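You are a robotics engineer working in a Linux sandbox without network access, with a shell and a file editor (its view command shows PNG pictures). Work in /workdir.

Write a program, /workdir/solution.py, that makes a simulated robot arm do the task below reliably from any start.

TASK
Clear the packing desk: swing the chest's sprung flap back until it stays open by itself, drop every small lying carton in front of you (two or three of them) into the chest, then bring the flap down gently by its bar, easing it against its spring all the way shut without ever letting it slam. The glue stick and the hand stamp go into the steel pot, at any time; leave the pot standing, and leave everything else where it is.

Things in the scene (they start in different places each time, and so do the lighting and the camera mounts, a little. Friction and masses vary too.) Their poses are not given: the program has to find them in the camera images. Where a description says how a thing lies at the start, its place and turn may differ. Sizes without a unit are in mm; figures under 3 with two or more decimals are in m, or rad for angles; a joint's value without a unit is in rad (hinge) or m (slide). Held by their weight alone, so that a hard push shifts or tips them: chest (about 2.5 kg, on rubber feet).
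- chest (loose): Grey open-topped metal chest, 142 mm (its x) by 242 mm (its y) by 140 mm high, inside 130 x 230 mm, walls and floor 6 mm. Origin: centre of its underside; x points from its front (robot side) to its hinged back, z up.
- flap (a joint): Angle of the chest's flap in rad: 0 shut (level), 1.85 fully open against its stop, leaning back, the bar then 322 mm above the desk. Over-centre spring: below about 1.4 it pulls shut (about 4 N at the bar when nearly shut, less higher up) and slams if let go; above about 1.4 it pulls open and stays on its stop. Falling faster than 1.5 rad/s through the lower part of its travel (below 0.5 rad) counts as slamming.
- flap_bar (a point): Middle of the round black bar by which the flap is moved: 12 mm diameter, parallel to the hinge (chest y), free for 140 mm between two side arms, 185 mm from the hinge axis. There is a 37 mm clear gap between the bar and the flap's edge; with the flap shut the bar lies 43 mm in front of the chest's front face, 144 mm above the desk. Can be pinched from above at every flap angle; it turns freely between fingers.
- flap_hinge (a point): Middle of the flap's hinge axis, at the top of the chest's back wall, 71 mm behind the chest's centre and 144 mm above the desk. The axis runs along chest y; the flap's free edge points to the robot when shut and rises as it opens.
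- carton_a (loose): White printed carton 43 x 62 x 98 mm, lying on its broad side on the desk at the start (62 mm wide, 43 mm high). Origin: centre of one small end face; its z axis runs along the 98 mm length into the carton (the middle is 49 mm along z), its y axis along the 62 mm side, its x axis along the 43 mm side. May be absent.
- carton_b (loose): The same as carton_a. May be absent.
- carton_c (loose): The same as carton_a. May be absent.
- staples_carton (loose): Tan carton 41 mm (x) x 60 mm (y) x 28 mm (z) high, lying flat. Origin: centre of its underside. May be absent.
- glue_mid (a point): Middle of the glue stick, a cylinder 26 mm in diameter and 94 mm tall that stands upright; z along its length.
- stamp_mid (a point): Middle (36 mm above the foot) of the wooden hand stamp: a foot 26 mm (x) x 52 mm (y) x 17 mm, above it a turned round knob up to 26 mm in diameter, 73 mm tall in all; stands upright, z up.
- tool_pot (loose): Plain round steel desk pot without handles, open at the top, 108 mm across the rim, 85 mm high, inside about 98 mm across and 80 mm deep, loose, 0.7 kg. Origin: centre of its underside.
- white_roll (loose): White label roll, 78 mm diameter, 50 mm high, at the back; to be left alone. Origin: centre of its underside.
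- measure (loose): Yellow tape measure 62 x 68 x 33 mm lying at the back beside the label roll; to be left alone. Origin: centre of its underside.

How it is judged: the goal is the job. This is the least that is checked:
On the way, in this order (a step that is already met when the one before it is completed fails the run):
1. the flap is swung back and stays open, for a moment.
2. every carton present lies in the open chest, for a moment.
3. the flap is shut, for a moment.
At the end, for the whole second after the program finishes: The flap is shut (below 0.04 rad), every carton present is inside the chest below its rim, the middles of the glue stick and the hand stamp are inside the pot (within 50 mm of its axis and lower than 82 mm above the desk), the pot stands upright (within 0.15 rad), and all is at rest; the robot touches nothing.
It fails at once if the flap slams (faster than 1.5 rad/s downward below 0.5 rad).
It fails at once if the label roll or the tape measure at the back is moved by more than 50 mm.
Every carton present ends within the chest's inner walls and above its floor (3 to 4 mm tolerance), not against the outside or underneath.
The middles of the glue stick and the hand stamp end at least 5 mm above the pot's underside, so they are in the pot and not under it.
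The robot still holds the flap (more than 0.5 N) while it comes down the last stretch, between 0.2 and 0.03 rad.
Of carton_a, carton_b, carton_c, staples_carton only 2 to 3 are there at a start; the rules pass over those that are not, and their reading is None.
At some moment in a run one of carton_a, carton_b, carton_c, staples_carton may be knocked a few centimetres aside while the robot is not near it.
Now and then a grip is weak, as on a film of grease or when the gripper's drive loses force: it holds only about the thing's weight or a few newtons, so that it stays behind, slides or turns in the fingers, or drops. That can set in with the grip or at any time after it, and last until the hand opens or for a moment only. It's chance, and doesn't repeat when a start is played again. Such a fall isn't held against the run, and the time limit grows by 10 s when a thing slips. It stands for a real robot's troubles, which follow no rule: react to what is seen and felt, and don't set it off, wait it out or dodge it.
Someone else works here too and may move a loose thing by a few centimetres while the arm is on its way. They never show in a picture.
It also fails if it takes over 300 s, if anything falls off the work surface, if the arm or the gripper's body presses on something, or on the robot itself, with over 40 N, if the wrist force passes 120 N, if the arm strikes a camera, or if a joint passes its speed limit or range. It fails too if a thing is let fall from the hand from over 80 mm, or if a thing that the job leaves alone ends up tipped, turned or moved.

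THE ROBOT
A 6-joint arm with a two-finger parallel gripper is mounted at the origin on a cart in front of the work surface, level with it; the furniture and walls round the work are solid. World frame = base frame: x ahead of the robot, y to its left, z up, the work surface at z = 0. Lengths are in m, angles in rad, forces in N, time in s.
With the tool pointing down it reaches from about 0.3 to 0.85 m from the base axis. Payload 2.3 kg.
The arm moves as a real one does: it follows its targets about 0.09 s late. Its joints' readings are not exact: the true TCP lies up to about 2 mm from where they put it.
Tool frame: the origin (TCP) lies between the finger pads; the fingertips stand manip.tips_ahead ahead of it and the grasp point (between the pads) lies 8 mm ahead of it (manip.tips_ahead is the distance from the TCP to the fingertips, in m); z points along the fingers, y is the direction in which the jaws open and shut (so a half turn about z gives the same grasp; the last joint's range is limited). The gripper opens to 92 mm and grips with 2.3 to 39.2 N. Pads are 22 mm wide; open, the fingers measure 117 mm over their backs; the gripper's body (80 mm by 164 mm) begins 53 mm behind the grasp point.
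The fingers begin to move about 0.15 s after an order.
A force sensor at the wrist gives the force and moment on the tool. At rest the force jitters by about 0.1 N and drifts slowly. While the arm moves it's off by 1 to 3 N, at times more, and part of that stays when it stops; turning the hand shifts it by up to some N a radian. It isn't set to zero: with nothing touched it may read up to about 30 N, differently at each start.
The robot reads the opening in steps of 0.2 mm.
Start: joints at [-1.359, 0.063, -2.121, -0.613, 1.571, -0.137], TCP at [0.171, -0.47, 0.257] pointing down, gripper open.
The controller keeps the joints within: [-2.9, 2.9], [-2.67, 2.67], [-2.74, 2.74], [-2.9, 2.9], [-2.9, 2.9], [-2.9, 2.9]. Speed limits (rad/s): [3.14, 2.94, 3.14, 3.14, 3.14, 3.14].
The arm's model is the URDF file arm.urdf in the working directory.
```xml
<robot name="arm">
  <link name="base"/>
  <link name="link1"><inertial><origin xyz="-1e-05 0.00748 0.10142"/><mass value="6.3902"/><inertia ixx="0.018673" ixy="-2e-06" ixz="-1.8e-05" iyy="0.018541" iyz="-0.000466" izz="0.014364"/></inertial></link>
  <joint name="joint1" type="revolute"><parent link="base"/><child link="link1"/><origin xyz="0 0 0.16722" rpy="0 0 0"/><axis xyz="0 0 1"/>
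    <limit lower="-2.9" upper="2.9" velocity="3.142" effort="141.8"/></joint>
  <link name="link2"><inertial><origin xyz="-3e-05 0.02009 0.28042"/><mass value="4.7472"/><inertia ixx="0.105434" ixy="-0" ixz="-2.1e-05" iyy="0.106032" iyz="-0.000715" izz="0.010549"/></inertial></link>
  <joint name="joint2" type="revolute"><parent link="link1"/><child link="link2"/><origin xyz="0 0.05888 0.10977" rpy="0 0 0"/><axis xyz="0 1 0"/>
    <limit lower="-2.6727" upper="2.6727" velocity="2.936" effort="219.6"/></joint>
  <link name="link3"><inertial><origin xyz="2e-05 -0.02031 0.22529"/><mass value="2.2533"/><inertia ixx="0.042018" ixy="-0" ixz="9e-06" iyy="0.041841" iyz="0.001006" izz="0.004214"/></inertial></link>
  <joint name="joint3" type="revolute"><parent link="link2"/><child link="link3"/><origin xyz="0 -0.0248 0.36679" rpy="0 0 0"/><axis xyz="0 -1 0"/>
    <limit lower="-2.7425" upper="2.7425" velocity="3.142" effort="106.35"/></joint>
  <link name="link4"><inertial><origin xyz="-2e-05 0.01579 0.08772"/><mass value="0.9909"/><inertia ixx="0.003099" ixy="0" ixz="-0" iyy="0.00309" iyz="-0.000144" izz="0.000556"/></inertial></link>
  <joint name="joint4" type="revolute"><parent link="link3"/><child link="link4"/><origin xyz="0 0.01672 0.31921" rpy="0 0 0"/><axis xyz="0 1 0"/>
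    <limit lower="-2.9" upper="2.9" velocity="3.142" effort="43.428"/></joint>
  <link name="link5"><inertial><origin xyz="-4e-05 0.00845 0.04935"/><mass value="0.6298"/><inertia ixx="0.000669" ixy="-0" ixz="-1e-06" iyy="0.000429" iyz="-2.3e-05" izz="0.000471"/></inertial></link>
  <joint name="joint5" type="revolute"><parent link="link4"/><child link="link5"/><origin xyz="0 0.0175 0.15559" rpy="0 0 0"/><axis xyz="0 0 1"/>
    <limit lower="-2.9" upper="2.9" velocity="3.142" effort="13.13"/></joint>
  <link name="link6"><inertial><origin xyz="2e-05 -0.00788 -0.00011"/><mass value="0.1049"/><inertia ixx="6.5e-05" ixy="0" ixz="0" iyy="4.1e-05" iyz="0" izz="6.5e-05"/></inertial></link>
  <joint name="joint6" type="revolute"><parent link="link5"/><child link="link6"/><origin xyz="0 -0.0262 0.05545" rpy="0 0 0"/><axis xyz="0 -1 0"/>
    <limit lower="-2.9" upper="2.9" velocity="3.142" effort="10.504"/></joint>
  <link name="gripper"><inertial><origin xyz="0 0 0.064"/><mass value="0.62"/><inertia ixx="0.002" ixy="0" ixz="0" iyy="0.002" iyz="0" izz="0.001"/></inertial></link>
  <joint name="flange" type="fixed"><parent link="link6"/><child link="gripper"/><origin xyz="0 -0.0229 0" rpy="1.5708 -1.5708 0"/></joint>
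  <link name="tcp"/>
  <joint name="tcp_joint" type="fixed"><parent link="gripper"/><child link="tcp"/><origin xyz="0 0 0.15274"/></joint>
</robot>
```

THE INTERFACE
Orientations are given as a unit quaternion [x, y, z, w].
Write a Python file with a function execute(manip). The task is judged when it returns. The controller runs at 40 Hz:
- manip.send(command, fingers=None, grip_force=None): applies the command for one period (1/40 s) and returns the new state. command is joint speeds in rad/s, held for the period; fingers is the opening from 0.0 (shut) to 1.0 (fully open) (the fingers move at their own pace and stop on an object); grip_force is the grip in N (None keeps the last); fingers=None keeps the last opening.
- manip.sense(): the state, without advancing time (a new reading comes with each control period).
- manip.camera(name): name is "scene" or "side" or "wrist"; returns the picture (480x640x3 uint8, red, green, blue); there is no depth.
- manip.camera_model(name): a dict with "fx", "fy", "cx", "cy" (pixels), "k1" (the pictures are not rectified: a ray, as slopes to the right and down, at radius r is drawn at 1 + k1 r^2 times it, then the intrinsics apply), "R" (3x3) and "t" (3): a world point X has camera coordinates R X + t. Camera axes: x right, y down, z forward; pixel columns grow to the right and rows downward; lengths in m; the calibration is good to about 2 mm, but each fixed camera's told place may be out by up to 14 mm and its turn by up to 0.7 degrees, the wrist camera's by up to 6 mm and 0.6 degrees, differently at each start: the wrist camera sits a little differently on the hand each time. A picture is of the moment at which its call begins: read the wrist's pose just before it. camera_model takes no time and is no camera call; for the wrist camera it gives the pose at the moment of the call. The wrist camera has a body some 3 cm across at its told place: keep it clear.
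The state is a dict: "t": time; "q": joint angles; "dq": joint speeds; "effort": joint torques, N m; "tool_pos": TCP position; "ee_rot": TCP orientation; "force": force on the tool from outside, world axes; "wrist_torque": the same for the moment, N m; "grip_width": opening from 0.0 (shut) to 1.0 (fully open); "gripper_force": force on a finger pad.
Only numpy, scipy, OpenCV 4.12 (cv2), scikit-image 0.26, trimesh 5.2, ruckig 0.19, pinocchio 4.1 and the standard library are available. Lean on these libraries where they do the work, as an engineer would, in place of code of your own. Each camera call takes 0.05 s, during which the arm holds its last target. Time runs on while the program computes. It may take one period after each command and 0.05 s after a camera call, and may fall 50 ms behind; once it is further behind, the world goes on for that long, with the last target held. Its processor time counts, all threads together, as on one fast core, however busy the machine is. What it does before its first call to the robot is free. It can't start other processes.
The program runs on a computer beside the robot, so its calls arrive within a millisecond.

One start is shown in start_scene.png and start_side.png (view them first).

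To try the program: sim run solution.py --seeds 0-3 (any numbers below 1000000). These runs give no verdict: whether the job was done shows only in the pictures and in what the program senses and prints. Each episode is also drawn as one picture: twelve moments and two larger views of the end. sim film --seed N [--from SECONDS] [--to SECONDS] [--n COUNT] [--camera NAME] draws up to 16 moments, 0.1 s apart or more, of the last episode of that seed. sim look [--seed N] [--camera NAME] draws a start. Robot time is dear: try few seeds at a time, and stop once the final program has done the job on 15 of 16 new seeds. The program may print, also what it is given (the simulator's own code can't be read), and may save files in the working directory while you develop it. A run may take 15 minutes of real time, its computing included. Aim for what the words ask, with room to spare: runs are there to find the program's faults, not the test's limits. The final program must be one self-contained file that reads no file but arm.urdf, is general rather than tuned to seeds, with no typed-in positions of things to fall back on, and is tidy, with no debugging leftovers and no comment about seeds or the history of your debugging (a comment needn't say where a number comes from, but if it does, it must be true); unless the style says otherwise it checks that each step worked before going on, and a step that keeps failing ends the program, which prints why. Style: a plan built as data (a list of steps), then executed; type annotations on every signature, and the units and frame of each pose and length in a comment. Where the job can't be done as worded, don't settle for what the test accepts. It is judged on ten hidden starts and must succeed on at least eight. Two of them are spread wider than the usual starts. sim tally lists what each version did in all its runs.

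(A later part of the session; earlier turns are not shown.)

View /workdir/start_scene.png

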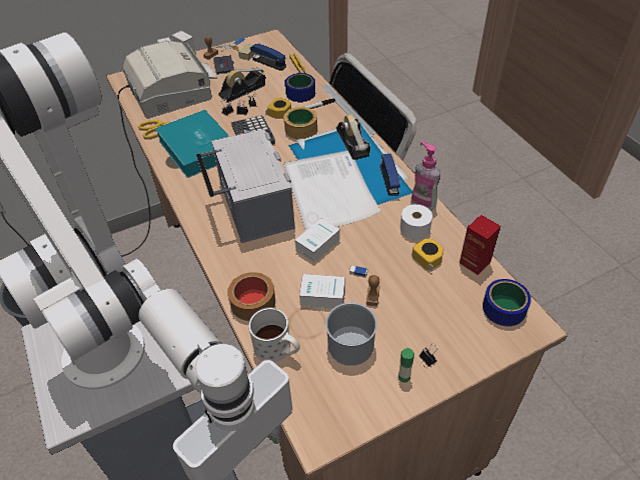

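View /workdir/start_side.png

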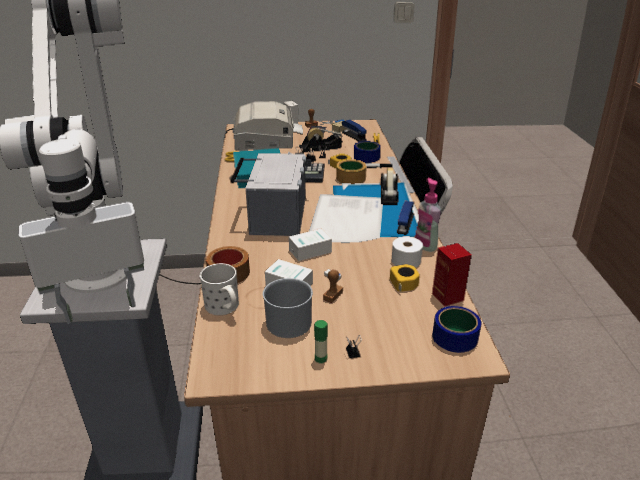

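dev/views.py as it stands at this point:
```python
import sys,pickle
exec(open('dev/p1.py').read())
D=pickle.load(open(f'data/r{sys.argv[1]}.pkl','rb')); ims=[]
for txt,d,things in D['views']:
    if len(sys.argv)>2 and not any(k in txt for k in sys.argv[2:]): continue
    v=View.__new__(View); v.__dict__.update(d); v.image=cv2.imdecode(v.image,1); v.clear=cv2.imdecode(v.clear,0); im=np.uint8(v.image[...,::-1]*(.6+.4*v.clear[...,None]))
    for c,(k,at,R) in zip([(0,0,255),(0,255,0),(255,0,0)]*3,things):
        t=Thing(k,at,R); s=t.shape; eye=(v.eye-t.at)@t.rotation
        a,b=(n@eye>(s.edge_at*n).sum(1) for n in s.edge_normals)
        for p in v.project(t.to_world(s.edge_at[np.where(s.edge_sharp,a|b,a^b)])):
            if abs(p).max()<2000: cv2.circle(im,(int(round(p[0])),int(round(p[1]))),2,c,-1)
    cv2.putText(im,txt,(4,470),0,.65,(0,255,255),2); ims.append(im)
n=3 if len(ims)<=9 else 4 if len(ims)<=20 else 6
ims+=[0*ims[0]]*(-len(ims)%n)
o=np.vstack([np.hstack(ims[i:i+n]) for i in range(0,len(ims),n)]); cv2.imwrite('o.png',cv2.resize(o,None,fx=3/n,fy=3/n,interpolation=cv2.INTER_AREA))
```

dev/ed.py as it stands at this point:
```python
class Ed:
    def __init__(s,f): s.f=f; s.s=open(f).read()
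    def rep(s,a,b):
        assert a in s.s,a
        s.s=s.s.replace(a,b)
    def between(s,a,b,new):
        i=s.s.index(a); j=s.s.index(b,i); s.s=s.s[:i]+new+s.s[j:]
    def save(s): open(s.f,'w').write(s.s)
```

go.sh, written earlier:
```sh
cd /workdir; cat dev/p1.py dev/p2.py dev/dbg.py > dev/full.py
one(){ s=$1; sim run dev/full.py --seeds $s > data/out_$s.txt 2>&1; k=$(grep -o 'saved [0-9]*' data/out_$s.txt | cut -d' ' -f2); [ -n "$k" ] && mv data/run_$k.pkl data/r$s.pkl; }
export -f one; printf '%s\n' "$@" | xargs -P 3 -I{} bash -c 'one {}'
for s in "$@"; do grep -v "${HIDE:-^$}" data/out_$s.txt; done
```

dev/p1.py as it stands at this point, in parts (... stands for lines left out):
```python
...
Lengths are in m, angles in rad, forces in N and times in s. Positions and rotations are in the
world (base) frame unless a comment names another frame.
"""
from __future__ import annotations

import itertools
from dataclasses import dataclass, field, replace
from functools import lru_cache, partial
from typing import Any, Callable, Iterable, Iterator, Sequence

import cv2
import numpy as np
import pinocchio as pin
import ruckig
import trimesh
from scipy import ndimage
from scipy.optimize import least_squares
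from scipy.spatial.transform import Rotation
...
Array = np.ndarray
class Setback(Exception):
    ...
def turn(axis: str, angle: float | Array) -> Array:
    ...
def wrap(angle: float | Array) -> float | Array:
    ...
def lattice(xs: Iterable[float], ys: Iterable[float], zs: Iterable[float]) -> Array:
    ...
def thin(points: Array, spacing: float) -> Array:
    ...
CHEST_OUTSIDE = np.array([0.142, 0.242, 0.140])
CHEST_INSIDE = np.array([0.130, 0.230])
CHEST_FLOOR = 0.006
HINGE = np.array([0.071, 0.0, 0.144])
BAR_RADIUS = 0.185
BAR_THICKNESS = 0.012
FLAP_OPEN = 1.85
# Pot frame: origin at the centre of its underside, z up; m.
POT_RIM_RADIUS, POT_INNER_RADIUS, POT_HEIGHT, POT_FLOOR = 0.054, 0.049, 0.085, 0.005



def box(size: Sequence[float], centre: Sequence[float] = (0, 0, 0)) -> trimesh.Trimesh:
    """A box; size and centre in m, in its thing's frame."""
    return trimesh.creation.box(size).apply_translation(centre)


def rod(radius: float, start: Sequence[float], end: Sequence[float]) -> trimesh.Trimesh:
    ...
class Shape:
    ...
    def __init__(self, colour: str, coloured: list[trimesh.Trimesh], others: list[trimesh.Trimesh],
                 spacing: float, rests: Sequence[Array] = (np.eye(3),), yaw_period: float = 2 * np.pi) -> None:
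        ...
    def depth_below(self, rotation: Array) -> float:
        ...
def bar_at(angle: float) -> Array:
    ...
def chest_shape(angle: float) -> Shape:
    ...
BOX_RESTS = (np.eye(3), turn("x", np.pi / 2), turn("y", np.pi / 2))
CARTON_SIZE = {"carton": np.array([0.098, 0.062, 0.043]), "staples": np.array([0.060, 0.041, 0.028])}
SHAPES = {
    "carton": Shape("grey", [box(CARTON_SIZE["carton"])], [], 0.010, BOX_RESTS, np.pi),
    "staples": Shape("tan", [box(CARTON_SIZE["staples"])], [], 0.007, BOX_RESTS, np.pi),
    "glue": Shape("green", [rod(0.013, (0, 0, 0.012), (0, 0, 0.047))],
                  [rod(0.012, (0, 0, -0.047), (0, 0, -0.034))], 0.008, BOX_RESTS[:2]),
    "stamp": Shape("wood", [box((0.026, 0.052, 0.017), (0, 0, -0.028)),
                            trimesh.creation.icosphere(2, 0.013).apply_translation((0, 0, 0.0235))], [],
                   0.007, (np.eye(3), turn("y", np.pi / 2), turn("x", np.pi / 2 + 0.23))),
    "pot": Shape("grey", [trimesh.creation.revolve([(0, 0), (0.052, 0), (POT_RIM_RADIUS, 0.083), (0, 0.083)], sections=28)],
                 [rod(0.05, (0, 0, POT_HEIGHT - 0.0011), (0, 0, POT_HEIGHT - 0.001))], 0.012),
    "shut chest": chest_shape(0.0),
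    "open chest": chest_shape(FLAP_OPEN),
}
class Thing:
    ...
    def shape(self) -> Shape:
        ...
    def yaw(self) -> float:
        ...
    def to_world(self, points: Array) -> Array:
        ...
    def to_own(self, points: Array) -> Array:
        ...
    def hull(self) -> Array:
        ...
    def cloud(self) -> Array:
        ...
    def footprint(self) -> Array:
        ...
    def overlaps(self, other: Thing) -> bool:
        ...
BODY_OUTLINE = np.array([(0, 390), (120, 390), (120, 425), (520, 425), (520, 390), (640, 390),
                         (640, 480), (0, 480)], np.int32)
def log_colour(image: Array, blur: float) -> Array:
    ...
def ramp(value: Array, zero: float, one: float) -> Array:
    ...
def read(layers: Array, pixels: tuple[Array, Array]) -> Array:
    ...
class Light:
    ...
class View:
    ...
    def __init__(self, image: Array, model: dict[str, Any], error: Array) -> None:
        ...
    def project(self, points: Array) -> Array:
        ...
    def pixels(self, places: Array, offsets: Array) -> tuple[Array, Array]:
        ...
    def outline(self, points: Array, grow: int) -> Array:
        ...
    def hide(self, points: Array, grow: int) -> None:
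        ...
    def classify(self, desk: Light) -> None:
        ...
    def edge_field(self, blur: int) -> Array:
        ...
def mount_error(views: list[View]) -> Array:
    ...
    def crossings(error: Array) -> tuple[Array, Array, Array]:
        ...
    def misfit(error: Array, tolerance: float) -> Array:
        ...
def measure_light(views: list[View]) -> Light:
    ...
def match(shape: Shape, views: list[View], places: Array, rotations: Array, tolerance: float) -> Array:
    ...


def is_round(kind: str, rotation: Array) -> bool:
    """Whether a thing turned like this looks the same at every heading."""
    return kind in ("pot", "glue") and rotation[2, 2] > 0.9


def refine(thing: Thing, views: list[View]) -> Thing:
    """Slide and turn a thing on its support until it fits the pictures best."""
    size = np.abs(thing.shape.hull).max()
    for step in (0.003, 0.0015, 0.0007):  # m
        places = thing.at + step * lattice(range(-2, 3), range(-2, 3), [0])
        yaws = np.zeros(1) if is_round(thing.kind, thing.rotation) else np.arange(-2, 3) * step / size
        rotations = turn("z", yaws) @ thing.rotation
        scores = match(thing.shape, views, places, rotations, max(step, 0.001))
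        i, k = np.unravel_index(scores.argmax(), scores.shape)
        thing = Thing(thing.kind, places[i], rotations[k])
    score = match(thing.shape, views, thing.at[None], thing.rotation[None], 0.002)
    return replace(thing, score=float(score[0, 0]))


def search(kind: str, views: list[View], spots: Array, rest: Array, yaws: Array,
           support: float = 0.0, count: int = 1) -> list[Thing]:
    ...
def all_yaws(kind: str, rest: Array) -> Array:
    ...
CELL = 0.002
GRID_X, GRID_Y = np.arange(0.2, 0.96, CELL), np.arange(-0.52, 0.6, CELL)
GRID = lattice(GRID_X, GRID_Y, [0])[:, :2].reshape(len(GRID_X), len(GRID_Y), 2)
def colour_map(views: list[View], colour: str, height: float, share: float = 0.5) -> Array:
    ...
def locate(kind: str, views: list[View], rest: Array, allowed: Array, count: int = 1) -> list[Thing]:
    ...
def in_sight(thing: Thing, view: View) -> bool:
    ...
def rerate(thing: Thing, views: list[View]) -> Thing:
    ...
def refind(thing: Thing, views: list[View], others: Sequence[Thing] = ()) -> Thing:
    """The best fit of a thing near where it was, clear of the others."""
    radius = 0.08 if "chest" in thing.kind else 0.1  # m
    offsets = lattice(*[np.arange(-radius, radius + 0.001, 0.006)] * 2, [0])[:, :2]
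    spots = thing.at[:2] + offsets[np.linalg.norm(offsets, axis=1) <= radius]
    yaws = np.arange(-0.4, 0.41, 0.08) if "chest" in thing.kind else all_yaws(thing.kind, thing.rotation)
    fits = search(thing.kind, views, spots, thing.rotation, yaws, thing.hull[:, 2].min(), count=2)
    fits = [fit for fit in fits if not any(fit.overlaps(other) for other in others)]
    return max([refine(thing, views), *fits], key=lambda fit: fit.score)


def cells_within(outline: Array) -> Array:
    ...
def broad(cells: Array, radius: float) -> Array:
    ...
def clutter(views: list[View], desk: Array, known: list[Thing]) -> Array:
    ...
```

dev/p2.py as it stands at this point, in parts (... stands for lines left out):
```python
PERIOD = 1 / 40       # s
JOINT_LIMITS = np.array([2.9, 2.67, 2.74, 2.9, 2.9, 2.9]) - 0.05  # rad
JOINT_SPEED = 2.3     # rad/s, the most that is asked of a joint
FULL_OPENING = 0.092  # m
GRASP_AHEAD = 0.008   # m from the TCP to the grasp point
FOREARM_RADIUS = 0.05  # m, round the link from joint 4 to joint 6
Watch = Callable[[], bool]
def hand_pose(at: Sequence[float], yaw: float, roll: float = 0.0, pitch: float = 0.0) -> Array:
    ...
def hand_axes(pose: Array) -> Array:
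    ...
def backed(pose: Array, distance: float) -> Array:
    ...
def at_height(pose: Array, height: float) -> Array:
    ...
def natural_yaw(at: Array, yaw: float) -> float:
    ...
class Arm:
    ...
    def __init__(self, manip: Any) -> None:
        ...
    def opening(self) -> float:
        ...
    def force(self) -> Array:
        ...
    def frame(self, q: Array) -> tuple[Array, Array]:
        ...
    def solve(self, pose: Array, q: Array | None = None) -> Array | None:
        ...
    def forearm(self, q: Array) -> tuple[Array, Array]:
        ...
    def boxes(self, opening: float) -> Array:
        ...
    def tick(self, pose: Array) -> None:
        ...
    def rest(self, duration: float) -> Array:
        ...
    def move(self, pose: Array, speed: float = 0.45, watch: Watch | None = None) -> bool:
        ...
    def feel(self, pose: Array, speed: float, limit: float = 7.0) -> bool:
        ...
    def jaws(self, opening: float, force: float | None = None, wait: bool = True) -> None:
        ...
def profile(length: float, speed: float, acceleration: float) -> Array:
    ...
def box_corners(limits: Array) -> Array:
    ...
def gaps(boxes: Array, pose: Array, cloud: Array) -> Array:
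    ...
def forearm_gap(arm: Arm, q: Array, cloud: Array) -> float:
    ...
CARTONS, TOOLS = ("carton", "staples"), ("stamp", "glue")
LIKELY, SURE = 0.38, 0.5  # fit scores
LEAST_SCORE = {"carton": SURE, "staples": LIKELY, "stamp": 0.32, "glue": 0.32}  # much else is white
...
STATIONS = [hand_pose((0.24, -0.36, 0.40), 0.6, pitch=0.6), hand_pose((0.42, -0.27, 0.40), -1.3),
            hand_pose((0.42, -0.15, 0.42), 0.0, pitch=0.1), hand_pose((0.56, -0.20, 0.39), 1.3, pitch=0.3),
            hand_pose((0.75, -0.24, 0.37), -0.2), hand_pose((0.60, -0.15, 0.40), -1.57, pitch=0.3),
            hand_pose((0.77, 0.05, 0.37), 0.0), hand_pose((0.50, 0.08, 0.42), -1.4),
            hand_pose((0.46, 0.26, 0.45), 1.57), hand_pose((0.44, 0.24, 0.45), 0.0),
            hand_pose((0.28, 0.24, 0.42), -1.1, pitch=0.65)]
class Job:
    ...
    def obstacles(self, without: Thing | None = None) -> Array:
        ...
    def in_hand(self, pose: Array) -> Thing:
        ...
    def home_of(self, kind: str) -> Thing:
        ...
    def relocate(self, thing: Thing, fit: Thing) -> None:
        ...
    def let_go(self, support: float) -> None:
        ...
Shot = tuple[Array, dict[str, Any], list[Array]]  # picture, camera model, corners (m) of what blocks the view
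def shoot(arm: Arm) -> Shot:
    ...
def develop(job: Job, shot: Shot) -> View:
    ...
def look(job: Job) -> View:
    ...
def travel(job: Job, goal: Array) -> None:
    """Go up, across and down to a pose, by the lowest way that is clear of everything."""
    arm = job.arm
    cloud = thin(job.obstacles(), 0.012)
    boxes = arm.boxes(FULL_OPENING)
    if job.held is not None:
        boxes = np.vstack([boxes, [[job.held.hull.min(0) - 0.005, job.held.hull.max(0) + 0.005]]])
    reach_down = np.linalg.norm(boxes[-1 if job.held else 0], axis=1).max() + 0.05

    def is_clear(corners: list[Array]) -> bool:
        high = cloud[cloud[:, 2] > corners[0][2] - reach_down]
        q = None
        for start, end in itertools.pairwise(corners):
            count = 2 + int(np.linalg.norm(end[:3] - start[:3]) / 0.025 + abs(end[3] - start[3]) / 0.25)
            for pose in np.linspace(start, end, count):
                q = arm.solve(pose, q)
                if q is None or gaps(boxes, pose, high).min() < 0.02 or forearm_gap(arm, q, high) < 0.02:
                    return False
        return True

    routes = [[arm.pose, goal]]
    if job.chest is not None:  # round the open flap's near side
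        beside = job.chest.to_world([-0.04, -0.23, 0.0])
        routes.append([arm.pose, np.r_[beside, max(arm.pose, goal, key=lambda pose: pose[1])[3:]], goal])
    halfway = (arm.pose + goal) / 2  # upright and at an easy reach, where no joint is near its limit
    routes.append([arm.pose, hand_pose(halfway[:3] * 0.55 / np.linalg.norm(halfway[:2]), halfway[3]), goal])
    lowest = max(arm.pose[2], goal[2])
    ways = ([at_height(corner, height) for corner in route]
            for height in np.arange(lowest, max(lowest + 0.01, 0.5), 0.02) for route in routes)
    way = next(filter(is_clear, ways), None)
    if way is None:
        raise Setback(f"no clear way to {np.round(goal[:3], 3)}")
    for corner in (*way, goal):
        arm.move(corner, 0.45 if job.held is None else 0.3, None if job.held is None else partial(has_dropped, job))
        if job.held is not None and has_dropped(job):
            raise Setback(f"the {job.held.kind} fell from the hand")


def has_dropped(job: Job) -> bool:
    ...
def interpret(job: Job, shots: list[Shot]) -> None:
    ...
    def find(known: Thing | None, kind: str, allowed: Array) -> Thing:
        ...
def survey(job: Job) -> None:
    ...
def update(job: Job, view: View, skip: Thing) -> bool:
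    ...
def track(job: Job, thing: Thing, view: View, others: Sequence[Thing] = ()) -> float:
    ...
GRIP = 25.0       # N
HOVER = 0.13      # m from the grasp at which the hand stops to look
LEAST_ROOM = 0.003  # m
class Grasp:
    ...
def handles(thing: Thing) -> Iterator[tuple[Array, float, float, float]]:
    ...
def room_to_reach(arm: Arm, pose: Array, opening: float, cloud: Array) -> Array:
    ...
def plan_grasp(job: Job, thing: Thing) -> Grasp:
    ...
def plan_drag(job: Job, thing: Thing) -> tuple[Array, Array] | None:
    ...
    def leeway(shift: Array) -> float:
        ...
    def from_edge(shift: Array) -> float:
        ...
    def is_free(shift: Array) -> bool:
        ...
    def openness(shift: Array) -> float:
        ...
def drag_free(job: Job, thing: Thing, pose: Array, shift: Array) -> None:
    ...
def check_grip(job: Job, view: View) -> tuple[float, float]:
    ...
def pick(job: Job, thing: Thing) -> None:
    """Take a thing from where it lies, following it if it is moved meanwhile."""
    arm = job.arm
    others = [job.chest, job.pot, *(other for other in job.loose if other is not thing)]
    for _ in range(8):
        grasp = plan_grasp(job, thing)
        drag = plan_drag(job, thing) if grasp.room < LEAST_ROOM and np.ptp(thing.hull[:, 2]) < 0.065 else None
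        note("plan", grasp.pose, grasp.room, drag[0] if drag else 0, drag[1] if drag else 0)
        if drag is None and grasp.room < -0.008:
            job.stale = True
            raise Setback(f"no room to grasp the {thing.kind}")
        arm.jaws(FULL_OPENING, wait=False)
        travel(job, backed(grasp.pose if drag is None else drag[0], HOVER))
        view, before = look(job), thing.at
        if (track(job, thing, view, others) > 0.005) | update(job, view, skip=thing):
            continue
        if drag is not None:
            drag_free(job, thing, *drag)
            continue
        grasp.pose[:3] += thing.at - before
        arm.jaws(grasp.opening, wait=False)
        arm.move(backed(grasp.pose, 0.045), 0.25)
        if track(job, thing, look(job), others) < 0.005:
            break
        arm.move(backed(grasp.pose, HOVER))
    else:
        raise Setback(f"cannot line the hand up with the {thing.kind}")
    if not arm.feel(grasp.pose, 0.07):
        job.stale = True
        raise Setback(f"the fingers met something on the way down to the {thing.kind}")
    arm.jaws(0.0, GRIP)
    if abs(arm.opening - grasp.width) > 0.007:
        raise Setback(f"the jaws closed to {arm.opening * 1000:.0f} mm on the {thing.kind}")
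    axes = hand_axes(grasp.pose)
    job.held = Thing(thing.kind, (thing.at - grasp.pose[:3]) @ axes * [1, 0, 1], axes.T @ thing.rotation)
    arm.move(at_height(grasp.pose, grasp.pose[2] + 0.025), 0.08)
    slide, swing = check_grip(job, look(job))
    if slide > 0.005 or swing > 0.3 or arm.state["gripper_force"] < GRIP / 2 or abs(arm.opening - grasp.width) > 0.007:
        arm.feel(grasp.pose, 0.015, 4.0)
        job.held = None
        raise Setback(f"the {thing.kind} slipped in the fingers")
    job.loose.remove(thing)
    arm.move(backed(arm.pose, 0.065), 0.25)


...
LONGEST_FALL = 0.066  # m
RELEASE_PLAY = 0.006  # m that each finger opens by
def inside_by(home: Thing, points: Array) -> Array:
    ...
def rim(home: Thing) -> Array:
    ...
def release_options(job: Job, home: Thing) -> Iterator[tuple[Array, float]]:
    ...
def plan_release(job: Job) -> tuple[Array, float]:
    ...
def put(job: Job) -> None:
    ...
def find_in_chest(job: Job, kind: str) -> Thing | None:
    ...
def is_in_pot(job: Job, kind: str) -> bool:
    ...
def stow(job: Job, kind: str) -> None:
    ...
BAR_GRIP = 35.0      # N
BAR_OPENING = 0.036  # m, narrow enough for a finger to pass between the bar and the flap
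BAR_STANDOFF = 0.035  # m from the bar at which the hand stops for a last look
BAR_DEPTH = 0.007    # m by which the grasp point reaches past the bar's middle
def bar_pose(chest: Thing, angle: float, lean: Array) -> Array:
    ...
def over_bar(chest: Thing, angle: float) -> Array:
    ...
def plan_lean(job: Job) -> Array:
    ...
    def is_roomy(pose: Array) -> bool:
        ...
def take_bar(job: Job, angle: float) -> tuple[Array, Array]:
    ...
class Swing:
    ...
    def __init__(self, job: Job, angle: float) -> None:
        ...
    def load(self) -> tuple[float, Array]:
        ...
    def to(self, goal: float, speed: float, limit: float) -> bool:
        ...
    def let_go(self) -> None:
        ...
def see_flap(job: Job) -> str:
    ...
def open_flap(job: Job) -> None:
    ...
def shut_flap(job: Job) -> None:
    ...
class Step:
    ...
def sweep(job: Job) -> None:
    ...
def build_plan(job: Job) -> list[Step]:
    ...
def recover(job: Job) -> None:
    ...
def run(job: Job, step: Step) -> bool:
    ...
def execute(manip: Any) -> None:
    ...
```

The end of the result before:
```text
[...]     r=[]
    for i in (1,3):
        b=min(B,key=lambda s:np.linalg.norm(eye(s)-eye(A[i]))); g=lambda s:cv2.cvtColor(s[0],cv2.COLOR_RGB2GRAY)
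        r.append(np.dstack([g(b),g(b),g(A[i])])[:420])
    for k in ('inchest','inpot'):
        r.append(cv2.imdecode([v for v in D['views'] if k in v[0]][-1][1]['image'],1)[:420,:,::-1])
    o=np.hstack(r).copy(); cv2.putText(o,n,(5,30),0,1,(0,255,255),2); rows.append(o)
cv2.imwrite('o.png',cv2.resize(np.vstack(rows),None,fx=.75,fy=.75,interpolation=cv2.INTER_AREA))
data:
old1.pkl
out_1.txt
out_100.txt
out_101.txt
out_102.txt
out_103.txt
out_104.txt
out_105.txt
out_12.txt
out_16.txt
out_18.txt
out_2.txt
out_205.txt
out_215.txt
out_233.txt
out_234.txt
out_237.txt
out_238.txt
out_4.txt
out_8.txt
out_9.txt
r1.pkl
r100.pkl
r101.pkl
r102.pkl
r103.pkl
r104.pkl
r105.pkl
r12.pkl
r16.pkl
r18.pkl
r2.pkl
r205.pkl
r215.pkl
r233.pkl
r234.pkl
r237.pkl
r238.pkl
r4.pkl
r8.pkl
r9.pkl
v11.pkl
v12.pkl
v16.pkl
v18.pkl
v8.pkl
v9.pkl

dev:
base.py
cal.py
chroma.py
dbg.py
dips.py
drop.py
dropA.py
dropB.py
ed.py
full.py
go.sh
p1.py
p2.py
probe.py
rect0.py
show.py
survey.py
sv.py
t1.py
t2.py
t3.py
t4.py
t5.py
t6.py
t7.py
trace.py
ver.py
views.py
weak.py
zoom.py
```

```bash
cd /workdir; cat data/out_234.txt | cut -c1-250; python3 dev/views.py 234 chest
```

View /workdir/o.png

```text
seed 234: ran (203.49 s, 16.97 s of it while the program computed)
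  peaks (forces smoothed over 0.04 s; joint_speed as a share of its limit): {'wrist_N': 19.29, 'joint_speed': 0.71}; upsets: ['carton_c knocked at 39.3 s', 'chest was moved 15 mm at 92.7 s']
  printed:
       [20.6] rejected carton[0.65 0.29 0.03]0.34 carton[0.67 0.3  0.02]0.33 carton[0.68 0.28 0.03]0.30
       survey 11.7s [('shut chest', [0.523, 0.279, 0.0], -0.06, 0.58), ('pot', [0.385, -0.301, 0.0], 0.0, 0.74), ('carton', [0.633, -0.146, 0.022], 0.5, 0.78), ('carton', [0.564, 0.052, 0.022], 1.64, 0.72), ('glue', [0.451, -0.224, 0.047], 0.0, 0.66)
     20.6 s  survey the desk: done
       [20.6] plan [ 0.611 -0.32   0.061 -1.93   0.     0.   ] 0.067 0 0
       [33.5] track stamp 0.67 1.131
       [34.6] track stamp 0.659 0.7
       [37.1] grip 0.631 0.631 0.0 0.0
       [40.0] grip 0.563 0.566 0.0 -0.05
       [40.0] track pot 0.786 0.707
       [46.0] track pot 0.682 0.99
       [46.0] inpot 0.119
     46.0 s  put the stamp into the pot: done
       [46.0] plan [ 0.451 -0.224  0.082  0.     0.     0.   ] 0.013 0 0
       [47.5] track glue 0.738 0.583
       [48.5] track glue 0.785 0.7
       [51.1] grip 0.636 0.636 0.0 0.0
       [53.5] grip 0.574 0.574 0.0 0.0
       [53.5] track pot 0.58 0.361
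       [58.8] track pot 0.619 0.7
       [58.8] inpot 0.09
     58.8 s  put the glue into the pot: done
       [61.9] flap [0.263 0.66 ]
       [64.5] track shut chest 0.598 1.02
       [64.5] lean [-0.8 -0. ]
       [66.5] track shut chest 0.422 47.668
       [68.5] track shut chest 0.598 0.0
       [68.5] lean [-0.8 -0. ]
       [70.5] track shut chest 0.41 48.366
       [72.5] track shut chest 0.603 0.0
       [72.5] lean [-0.8 -0. ]
       [74.4] track shut chest 0.413 48.222
       [76.4] track shut chest 0.6 0.0
       [76.4] lean [-0.8 -0. ]
       [78.3] track shut chest 0.422 48.222
     80.0 s  swing the flap open, try 1: the chest keeps moving
       [83.5] flap [0.251 0.652]
       [86.2] track shut chest 0.597 1.752
       [86.2] lean [-0.8 -0. ]
       [88.2] track shut chest 0.424 48.366
       [90.1] track shut chest 0.606 0.514
       [90.1] lean [-0.8 -0. ]
       [92.1] track shut chest 0.415 0.8
       [102.7] flap [0.692 0.483]
    102.7 s  swing the flap open: done
       [102.7] plan [ 0.633 -0.146  0.031  0.496  0.     0.   ] 0.078 0 0
       [105.8] track carton 0.852 57.775
       [105.8] plan [ 0.686 -0.123  0.031  0.496  0.     0.   ] 0.032 0 0
       [106.7] track carton 0.879 0.828
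       [107.7] track carton 0.889 0.283
       [110.3] grip 0.737 0.737 0.0 0.0
       [114.6] grip 0.743 0.743 0.0 0.0
       [114.6] track open chest 0.491 0.738
       [121.7] inchest [0.41 0.42 0.89]
       [121.7] inchest [0.41 0.42 0.89]
    121.7 s  put a carton into the chest: done
       [121.7] plan [0.564 0.052 0.031 1.645 0.    0.   ] 0.016 0 0
       [124.4] track carton 0.878 1.063
       [125.5] track carton 0.898 0.539
       [128.0] grip 0.731 0.738 0.002 0.0
       [132.5] grip 0.716 0.729 0.002 0.0
       [132.5] track open chest 0.492 6.875
       [133.1] grip 0.676 0.696 0.002 0.0
       [133.1] track open chest 0.508 7.372
       [133.8] grip 0.714 0.724 0.002 0.0
       [133.8] track open chest 0.481 7.368
       [134.5] grip 0.685 0.702 0.002 0.0
       [134.5] track open chest 0.511 7.089
       [135.2] grip 0.703 0.714 0.002 0.0
       [135.2] track open chest 0.487 6.617
    135.2 s  put a carton into the chest, try 1: cannot get the carton into the open chest
       [138.1] grip 0.666 0.686 0.002 0.0
       [138.1] track open chest 0.535 6.052
       [138.8] grip 0.721 0.733 0.002 0.0
       [138.8] track open chest 0.481 8.139
       [139.4] grip 0.688 0.707 0.002 0.0
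       [139.4] track open chest 0.485 5.355
       [140.2] grip 0.668 0.688 0.002 0.0
       [140.2] track open chest 0.496 7.716
       [140.9] grip 0.699 0.712 0.002 0.0
       [140.9] track open chest 0.504 8.218
    140.9 s  put a carton into the chest, try 2: cannot get the carton into the open chest
       [143.7] grip 0.66 0.685 0.002 0.0
       [143.7] track open chest 0.513 7.705
       [144.4] grip 0.703 0.711 0.002 0.0
       [144.4] track open chest 0.489 6.786
       [145.1] grip 0.685 0.699 0.002 0.0
       [145.1] track open chest 0.496 7.391
       [145.7] grip 0.711 0.72 0.002 0.0
       [145.7] track open chest 0.482 8.075
       [146.4] grip 0.678 0.703 0.002 0.0
       [146.4] track open chest 0.522 7.04
    146.4 s  put a carton into the chest, try 3: cannot get the carton into the open chest
       [149.3] grip 0.702 0.712 0.002 0.0
       [149.3] track open chest 0.524 0.404
       [156.4] inchest [0.45 0.49 0.89]
       [156.4] inchest [0.45 0.49 0.89]
    156.4 s  put a carton into the chest: done
       [177.2] rejected carton[0.67 0.3  0.02]0.34 carton[0.68 0.28 0.03]0.32 carton[0.71 0.28 0.05]0.27
       survey 5.0s [('open chest', [0.533, 0.274, 0.0], -0.06, 0.63), ('pot', [0.385, -0.301, 0.0], 0.0, 0.6)]
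    177.2 s  see that the desk is clear: done
       [184.3] flap [0.726 0.499]
       [186.5] track open chest 0.651 1.558
       [186.5] lean [-0.8 -0. ]
       [187.5] track open chest 0.554 1.118
       [196.3] shut 0.003 [ 0.001  0.    -0.001]
       [201.8] flap [0.263 0.655]
    201.8 s  ease the flap shut: done
    The desk is clear and the flap is shut.
    saved 266405
seed 234 drawn, picture: /workdir/pics/film_27_234.png
1 run
```

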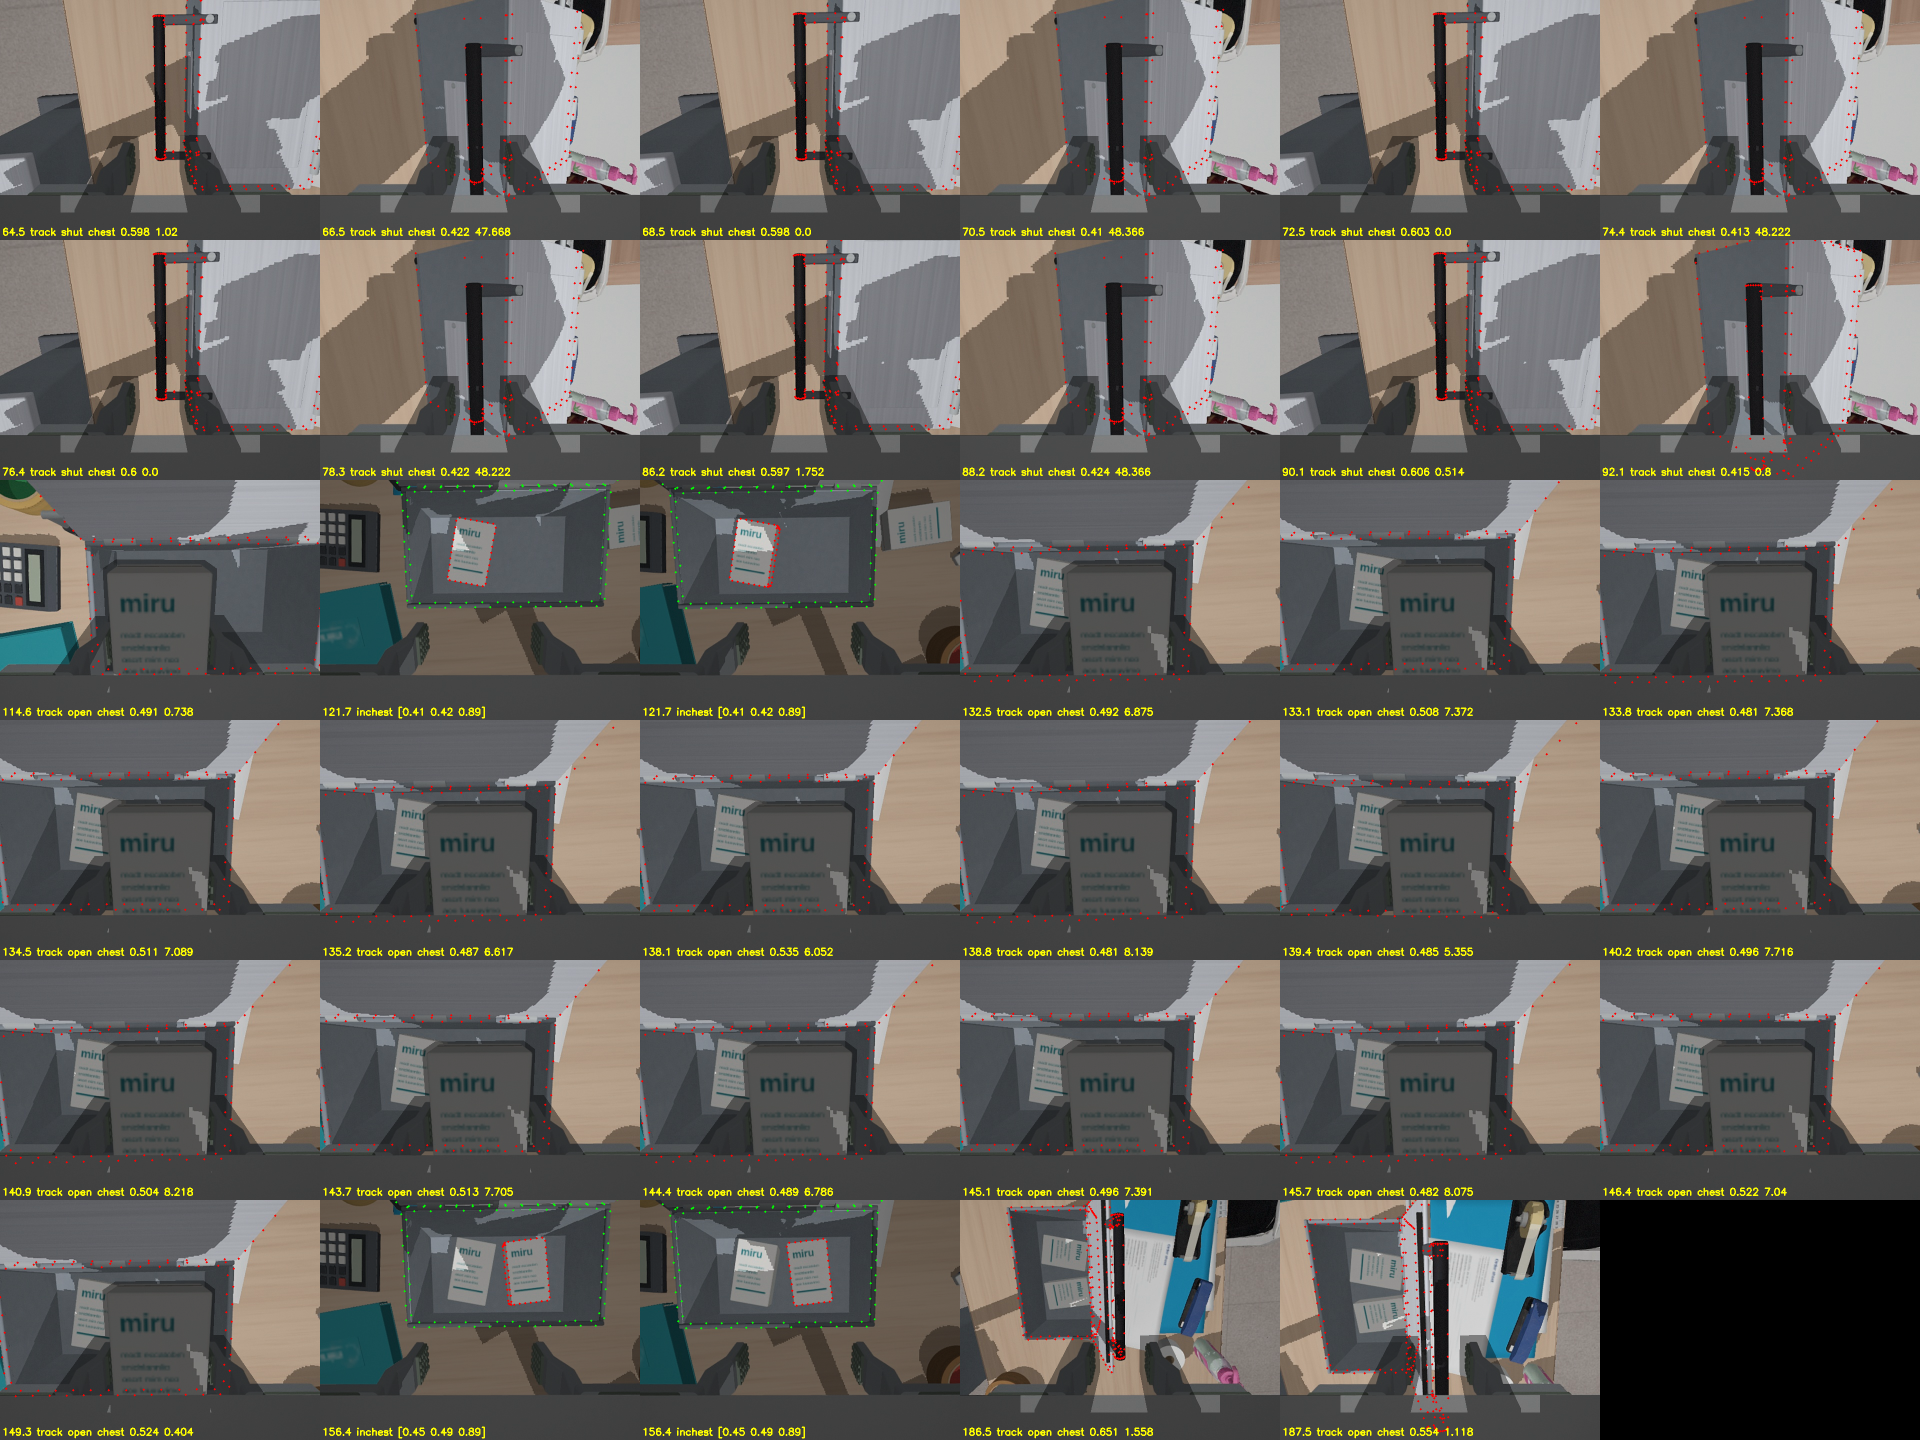

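```bash
cd /workdir; cat > /tmp/e.py <<'EOF'
import sys; sys.path.insert(0,'dev')
from ed import Ed
e=Ed('dev/p1.py')
e.rep('''def refine(thing: Thing, views: list[View]) -> Thing:
    """Slide and turn a thing on its support until it fits the pictures best."""
    size = np.abs(thing.shape.hull).max()
    for step in (0.003, 0.0015, 0.0007):  # m
''','''def refine(thing: Thing, views: list[View], steps: Sequence[float] = (0.003, 0.0015, 0.0007)) -> Thing:
    """Slide and turn a thing on its support, by up to two of each step (m), to where it fits best."""
    size = np.abs(thing.shape.hull).max()
    for step in steps:
''')
e.rep('''    """The best fit of a thing near where it was, clear of the others."""''','''    """A thing's fit where it was, or a clearly better one nearby that is clear of the others."""''')
e.rep('''    return max([refine(thing, views), *fits], key=lambda fit: fit.score)
''','''    unmoved = refine(thing, views, [0.0008])
    moved = max([refine(thing, views), *fits], key=lambda fit: fit.score)
    return moved if moved.score > unmoved.score + 0.07 else unmoved
''')
e.rep('from functools import lru_cache, partial','from functools import partial')
e.rep('0.085, 0.005\n\n\n\n','0.085, 0.005\n\n\n')
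e.save()
e=Ed('dev/p2.py')
e.rep("high = cloud[cloud[:, 2] > corners[0][2] - reach_down]","high = cloud[cloud[:, 2] > min(corner[2] for corner in corners) - reach_down]")
e.between("    lowest = max(arm.pose[2], goal[2])\n","    way = next(filter","""    # Level ways come first; the sloping ones serve where the hand cannot reach that high at one end.
    low, high = sorted((arm.pose[2], goal[2]))
    heights = (*np.arange(high, max(high + 0.01, 0.5), 0.02), *np.arange(high - 0.04, low - 0.04, -0.04))
    ways = ([at_height(first, max(height, first[2])), *(at_height(corner, max(height, high)) for corner in between),
             at_height(last, max(height, last[2]))] for height in heights for first, *between, last in routes)
""")
e.rep("    def is_clear(corners: list[Array]) -> bool:\n        high = ","    def is_clear(corners: list[Array]) -> bool:\n        tall = ")
e.rep("gaps(boxes, pose, high).min() < 0.02 or forearm_gap(arm, q, high) < 0.02","gaps(boxes, pose, tall).min() < 0.02 or forearm_gap(arm, q, tall) < 0.02")
e.rep('''    if slide > 0.005 or swing > 0.3 or arm.state["gripper_force"] < GRIP / 2 or abs(arm.opening - grasp.width) > 0.007:''','''    weak = arm.state["gripper_force"] < 0.7 * GRIP
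    if weak or slide > 0.005 or swing > 0.3 or abs(arm.opening - grasp.width) > 0.007:''')
e.save()
EOF
python3 /tmp/e.py; cat dev/dips.py; python3 dev/dips.py 234 238 237 215 100 101; HIDE='inpot\|grip 0\|plan\|done$\|drawn\|1 run\|printed\|flap \[\|saved' bash dev/go.sh 205 233 234 | cut -c1-330
```

```text
import pickle,numpy as np,sys
for n in sys.argv[1:]:
    L=pickle.load(open(f'data/r{n}.pkl','rb'))['log']; g=np.array([s['gripper_force'] for s in L]); w=np.array([s['grip_width'] for s in L])*92
    for i in range(3,len(L)-8):
        if g[i-3:i].min()>20 and g[i]<.8*g[i-1] and w[i+7]-w[i-1]<5: print(n,'t %.2f'%L[i]['t'],L[i]['tool_pos'].round(3),g[i-1:i+14].round(0),w[i-1:i+14:2].round(1))
234 t 127.22 [0.565 0.051 0.04 ] [20. 15. 13. 13. 13. 13. 13. 13. 13. 13. 13. 13. 13. 13. 13.] [61.9 62.  62.  62.  62.  62.  62.  62. ]
238 t 83.32 [0.567 0.009 0.04 ] [20. 14. 13. 12. 12. 12. 12. 12. 12. 12. 12. 12. 12. 12. 12.] [62. 62. 62. 62. 62. 62. 62. 62.]
100 t 53.25 [ 0.603 -0.361  0.09 ] [25. 14.  6.  4.  3.  3.  3.  3.  3.  3.  3.  3.  3.  3.  3.] [25.9 26.3 26.3 26.3 26.3 26.3 26.3 26.3]
seed 205: ran (250.29 s, 28.99 s of it while the program computed)
  peaks (forces smoothed over 0.04 s; joint_speed as a share of its limit): {'wrist_N': 18.11, 'joint_speed': 0.72}; upsets: ['carton_b knocked at 14.4 s', 'chest was moved 21 mm at 101.1 s']
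       [20.6] rejected carton[0.68 0.29 0.02]0.29 carton[0.61 0.3  0.02]0.29 carton[0.82 0.34 0.03]0.28
       survey 13.5s [('shut chest', [0.426, 0.276, 0.0], -0.09, 0.63), ('pot', [0.349, -0.311, 0.0], 0.0, 0.77), ('carton', [0.53, 0.044, 0.022], 2.62, 0.78), ('carton', [0.434, -0.135, 0.022], 1.85, 0.7), ('staples', [0.705, -0.077, 0.014], 1.7, 0.67), ('stamp', [0.568, -0.174, 0.037], -2.28, 0.64), ('glue', [0.51, -0.207, 0.04
       [34.3] track stamp 0.649 0.8
       [34.9] track stamp 0.662 0.637
       [36.0] track stamp 0.66 0.637
       [41.8] track pot 0.746 1.789
       [47.8] track pot 0.674 0.0
       [49.4] LOST glue 
     49.4 s  put the glue into the pot, try 1: lost sight of the glue
       [71.4] rejected carton[0.82 0.34 0.03]0.30 carton[0.68 0.29 0.02]0.29 carton[0.61 0.3  0.02]0.29
       survey 11.7s [('shut chest', [0.426, 0.276, 0.0], -0.09, 0.63), ('pot', [0.349, -0.311, 0.0], 0.0, 0.68), ('carton', [0.53, 0.044, 0.022], 2.62, 0.78), ('carton', [0.46, -0.162, 0.022], 1.85, 0.73), ('staples', [0.705, -0.077, 0.014], 1.7, 0.67), ('glue', [0.558, -0.256, 0.013], 0.77, 0.6)]
       [80.8] track glue 0.714 2.353
       [82.0] track glue 0.711 0.0
       [87.9] track pot 0.541 1.6
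       [94.5] track pot 0.671 0.8
       [100.3] track shut chest 0.64 1.892
       [100.3] lean [-0.8 -0.3]
       [101.7] LOST shut chest 
    101.7 s  swing the flap open, try 1: lost sight of the shut chest
       [124.9] rejected carton[0.68 0.3  0.03]0.29 carton[0.61 0.3  0.02]0.29 carton[0.68 0.29 0.02]0.29
       survey 10.4s [('shut chest', [0.424, 0.255, 0.0], -0.09, 0.62), ('pot', [0.349, -0.311, 0.0], 0.0, 0.67), ('carton', [0.53, 0.044, 0.022], 2.62, 0.78), ('carton', [0.46, -0.162, 0.022], 1.85, 0.73), ('staples', [0.705, -0.077, 0.014], 1.7, 0.67)]
       [136.5] track shut chest 0.64 0.8
       [136.5] lean [-0.8 -0.6]
       [138.0] track shut chest 0.564 1.789
       [151.4] track carton 0.879 0.8
       [152.4] track carton 0.705 0.0
       [159.6] track open chest 0.515 1.521
       [166.6] inchest [0.41 0.44 0.88]
       [166.6] inchest [0.41 0.44 0.88]
       [169.4] track carton 0.845 1.131
       [170.4] track carton 0.853 0.8
       [177.0] track open chest 0.538 2.586
       [184.4] inchest [0.5  0.5  0.89]
       [184.4] inchest [0.5  0.5  0.89]
       [188.1] track staples 0.788 0.0
       [189.1] track staples 0.825 0.8
       [196.0] track open chest 0.536 0.808
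       [203.0] inchest [0.58 0.6  0.81]
       [203.0] inchest [0.58 0.6  0.81]
       [223.7] rejected carton[0.61 0.3  0.02]0.33 carton[0.69 0.3  0.03]0.31 carton[0.58 0.15 0.02]0.30
       survey 8.5s [('open chest', [0.424, 0.255, 0.0], -0.09, 0.62), ('pot', [0.349, -0.311, 0.0], 0.0, 0.67)]
       [233.8] track open chest 0.678 1.119
       [233.8] lean [-0.8 -0.6]
       [234.8] track open chest 0.668 0.0
       [243.7] shut 0.005 [ 0.001 -0.001 -0.001]
    The desk is clear and the flap is shut.
seed 233: ran (159.47 s, 15.17 s of it while the program computed)
  peaks (forces smoothed over 0.04 s; joint_speed as a share of its limit): {'wrist_N': 12.42, 'joint_speed': 0.69}; upsets: ['carton_c knocked at 48.2 s']
       [20.6] rejected carton[0.67 0.3  0.02]0.31 carton[0.64 0.3  0.03]0.30 carton[0.7  0.29 0.02]0.30
       survey 12.3s [('shut chest', [0.512, 0.202, 0.0], -0.02, 0.63), ('pot', [0.346, -0.326, 0.0], 0.0, 0.78), ('carton', [0.708, -0.068, 0.022], 2.38, 0.84), ('glue', [0.589, -0.346, 0.047], 0.0, 0.7), ('staples', [0.571, -0.055, 0.014], 0.19, 0.66), ('stamp', [0.664, -0.196, 0.037], -0.15, 0.58)]
       [33.6] track stamp 0.651 0.8
       [34.7] track stamp 0.656 0.0
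       [40.3] track pot 0.789 1.131
       [46.3] track pot 0.682 0.0
       [48.1] track glue 0.726 0.8
       [49.1] track glue 0.741 0.0
       [54.3] track pot 0.59 0.0
       [59.5] track pot 0.616 0.0
       [65.2] track shut chest 0.633 1.131
       [65.2] lean [-0.8 -0.3]
       [67.1] track shut chest 0.524 1.789
       [80.7] track carton 0.834 43.256
       [81.9] track carton 0.869 0.0
       [83.0] track carton 0.874 0.8
       [89.5] track open chest 0.572 1.491
       [96.7] inchest [0.39 0.44 0.89]
       [96.7] inchest [0.39 0.44 0.89]
       [99.0] track staples 0.766 0.0
       [100.1] track staples 0.77 0.8
       [106.1] track open chest 0.572 0.808
       [112.8] inchest [0.45 0.47 0.86]
       [112.8] inchest [0.45 0.47 0.86]
       [133.8] rejected carton[0.72 0.28 0.02]0.30 carton[0.67 0.3  0.02]0.30 carton[0.68 0.29 0.03]0.28
       survey 8.8s [('open chest', [0.513, 0.202, 0.0], -0.02, 0.63), ('pot', [0.346, -0.326, 0.0], 0.0, 0.66)]
       [142.5] track open chest 0.679 0.404
       [142.5] lean [-0.8 -0.3]
       [143.6] track open chest 0.698 1.131
       [152.5] shut 0.002 [ 0.001  0.    -0.001]
    The desk is clear and the flap is shut.
seed 234: ran (162.33 s, 16.38 s of it while the program computed)
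  peaks (forces smoothed over 0.04 s; joint_speed as a share of its limit): {'wrist_N': 19.78, 'joint_speed': 0.71}; upsets: ['carton_c knocked at 39.3 s', 'chest was moved 15 mm at 67.8 s']
       [20.6] rejected carton[0.65 0.29 0.03]0.34 carton[0.67 0.3  0.02]0.33 carton[0.68 0.28 0.03]0.30
       survey 12.5s [('shut chest', [0.523, 0.279, 0.0], -0.06, 0.58), ('pot', [0.385, -0.301, 0.0], 0.0, 0.74), ('carton', [0.633, -0.146, 0.022], 0.5, 0.78), ('carton', [0.564, 0.052, 0.022], 1.64, 0.72), ('glue', [0.451, -0.224, 0.047], 0.0, 0.66), ('stamp', [0.611, -0.32, 0.037], -1.93, 0.64)]
       [34.0] track stamp 0.664 1.131
       [35.1] track stamp 0.658 0.8
       [40.6] track pot 0.765 0.8
       [46.6] track pot 0.682 0.0
       [48.2] track glue 0.722 0.0
       [49.2] track glue 0.774 0.8
       [54.1] track pot 0.581 0.0
       [59.3] track pot 0.62 0.0
       [65.1] track shut chest 0.583 0.8
       [65.1] lean [-0.8 -0. ]
       [67.1] track shut chest 0.396 0.8
       [80.9] track carton 0.846 58.276
       [81.8] track carton 0.876 0.0
       [82.8] track carton 0.884 0.947
       [89.6] track open chest 0.48 1.928
       [96.8] inchest [0.38 0.39 0.89]
       [96.8] inchest [0.38 0.39 0.89]
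       [99.5] track carton 0.875 1.131
       [100.6] track carton 0.895 0.8
       [107.6] track open chest 0.498 1.808
       [114.8] inchest [0.49 0.53 0.9 ]
       [114.8] inchest [0.49 0.53 0.9 ]
       [135.7] rejected carton[0.67 0.3  0.02]0.34 carton[0.68 0.28 0.03]0.32 carton[0.71 0.28 0.05]0.27
       survey 8.8s [('open chest', [0.532, 0.274, 0.0], -0.06, 0.62), ('pot', [0.385, -0.301, 0.0], 0.0, 0.6)]
       [145.4] track open chest 0.65 1.141
       [145.4] lean [-0.8 -0. ]
       [146.4] track open chest 0.558 0.404
       [155.3] shut 0.002 [ 0.    -0.    -0.001]
    The desk is clear and the flap is shut.
```

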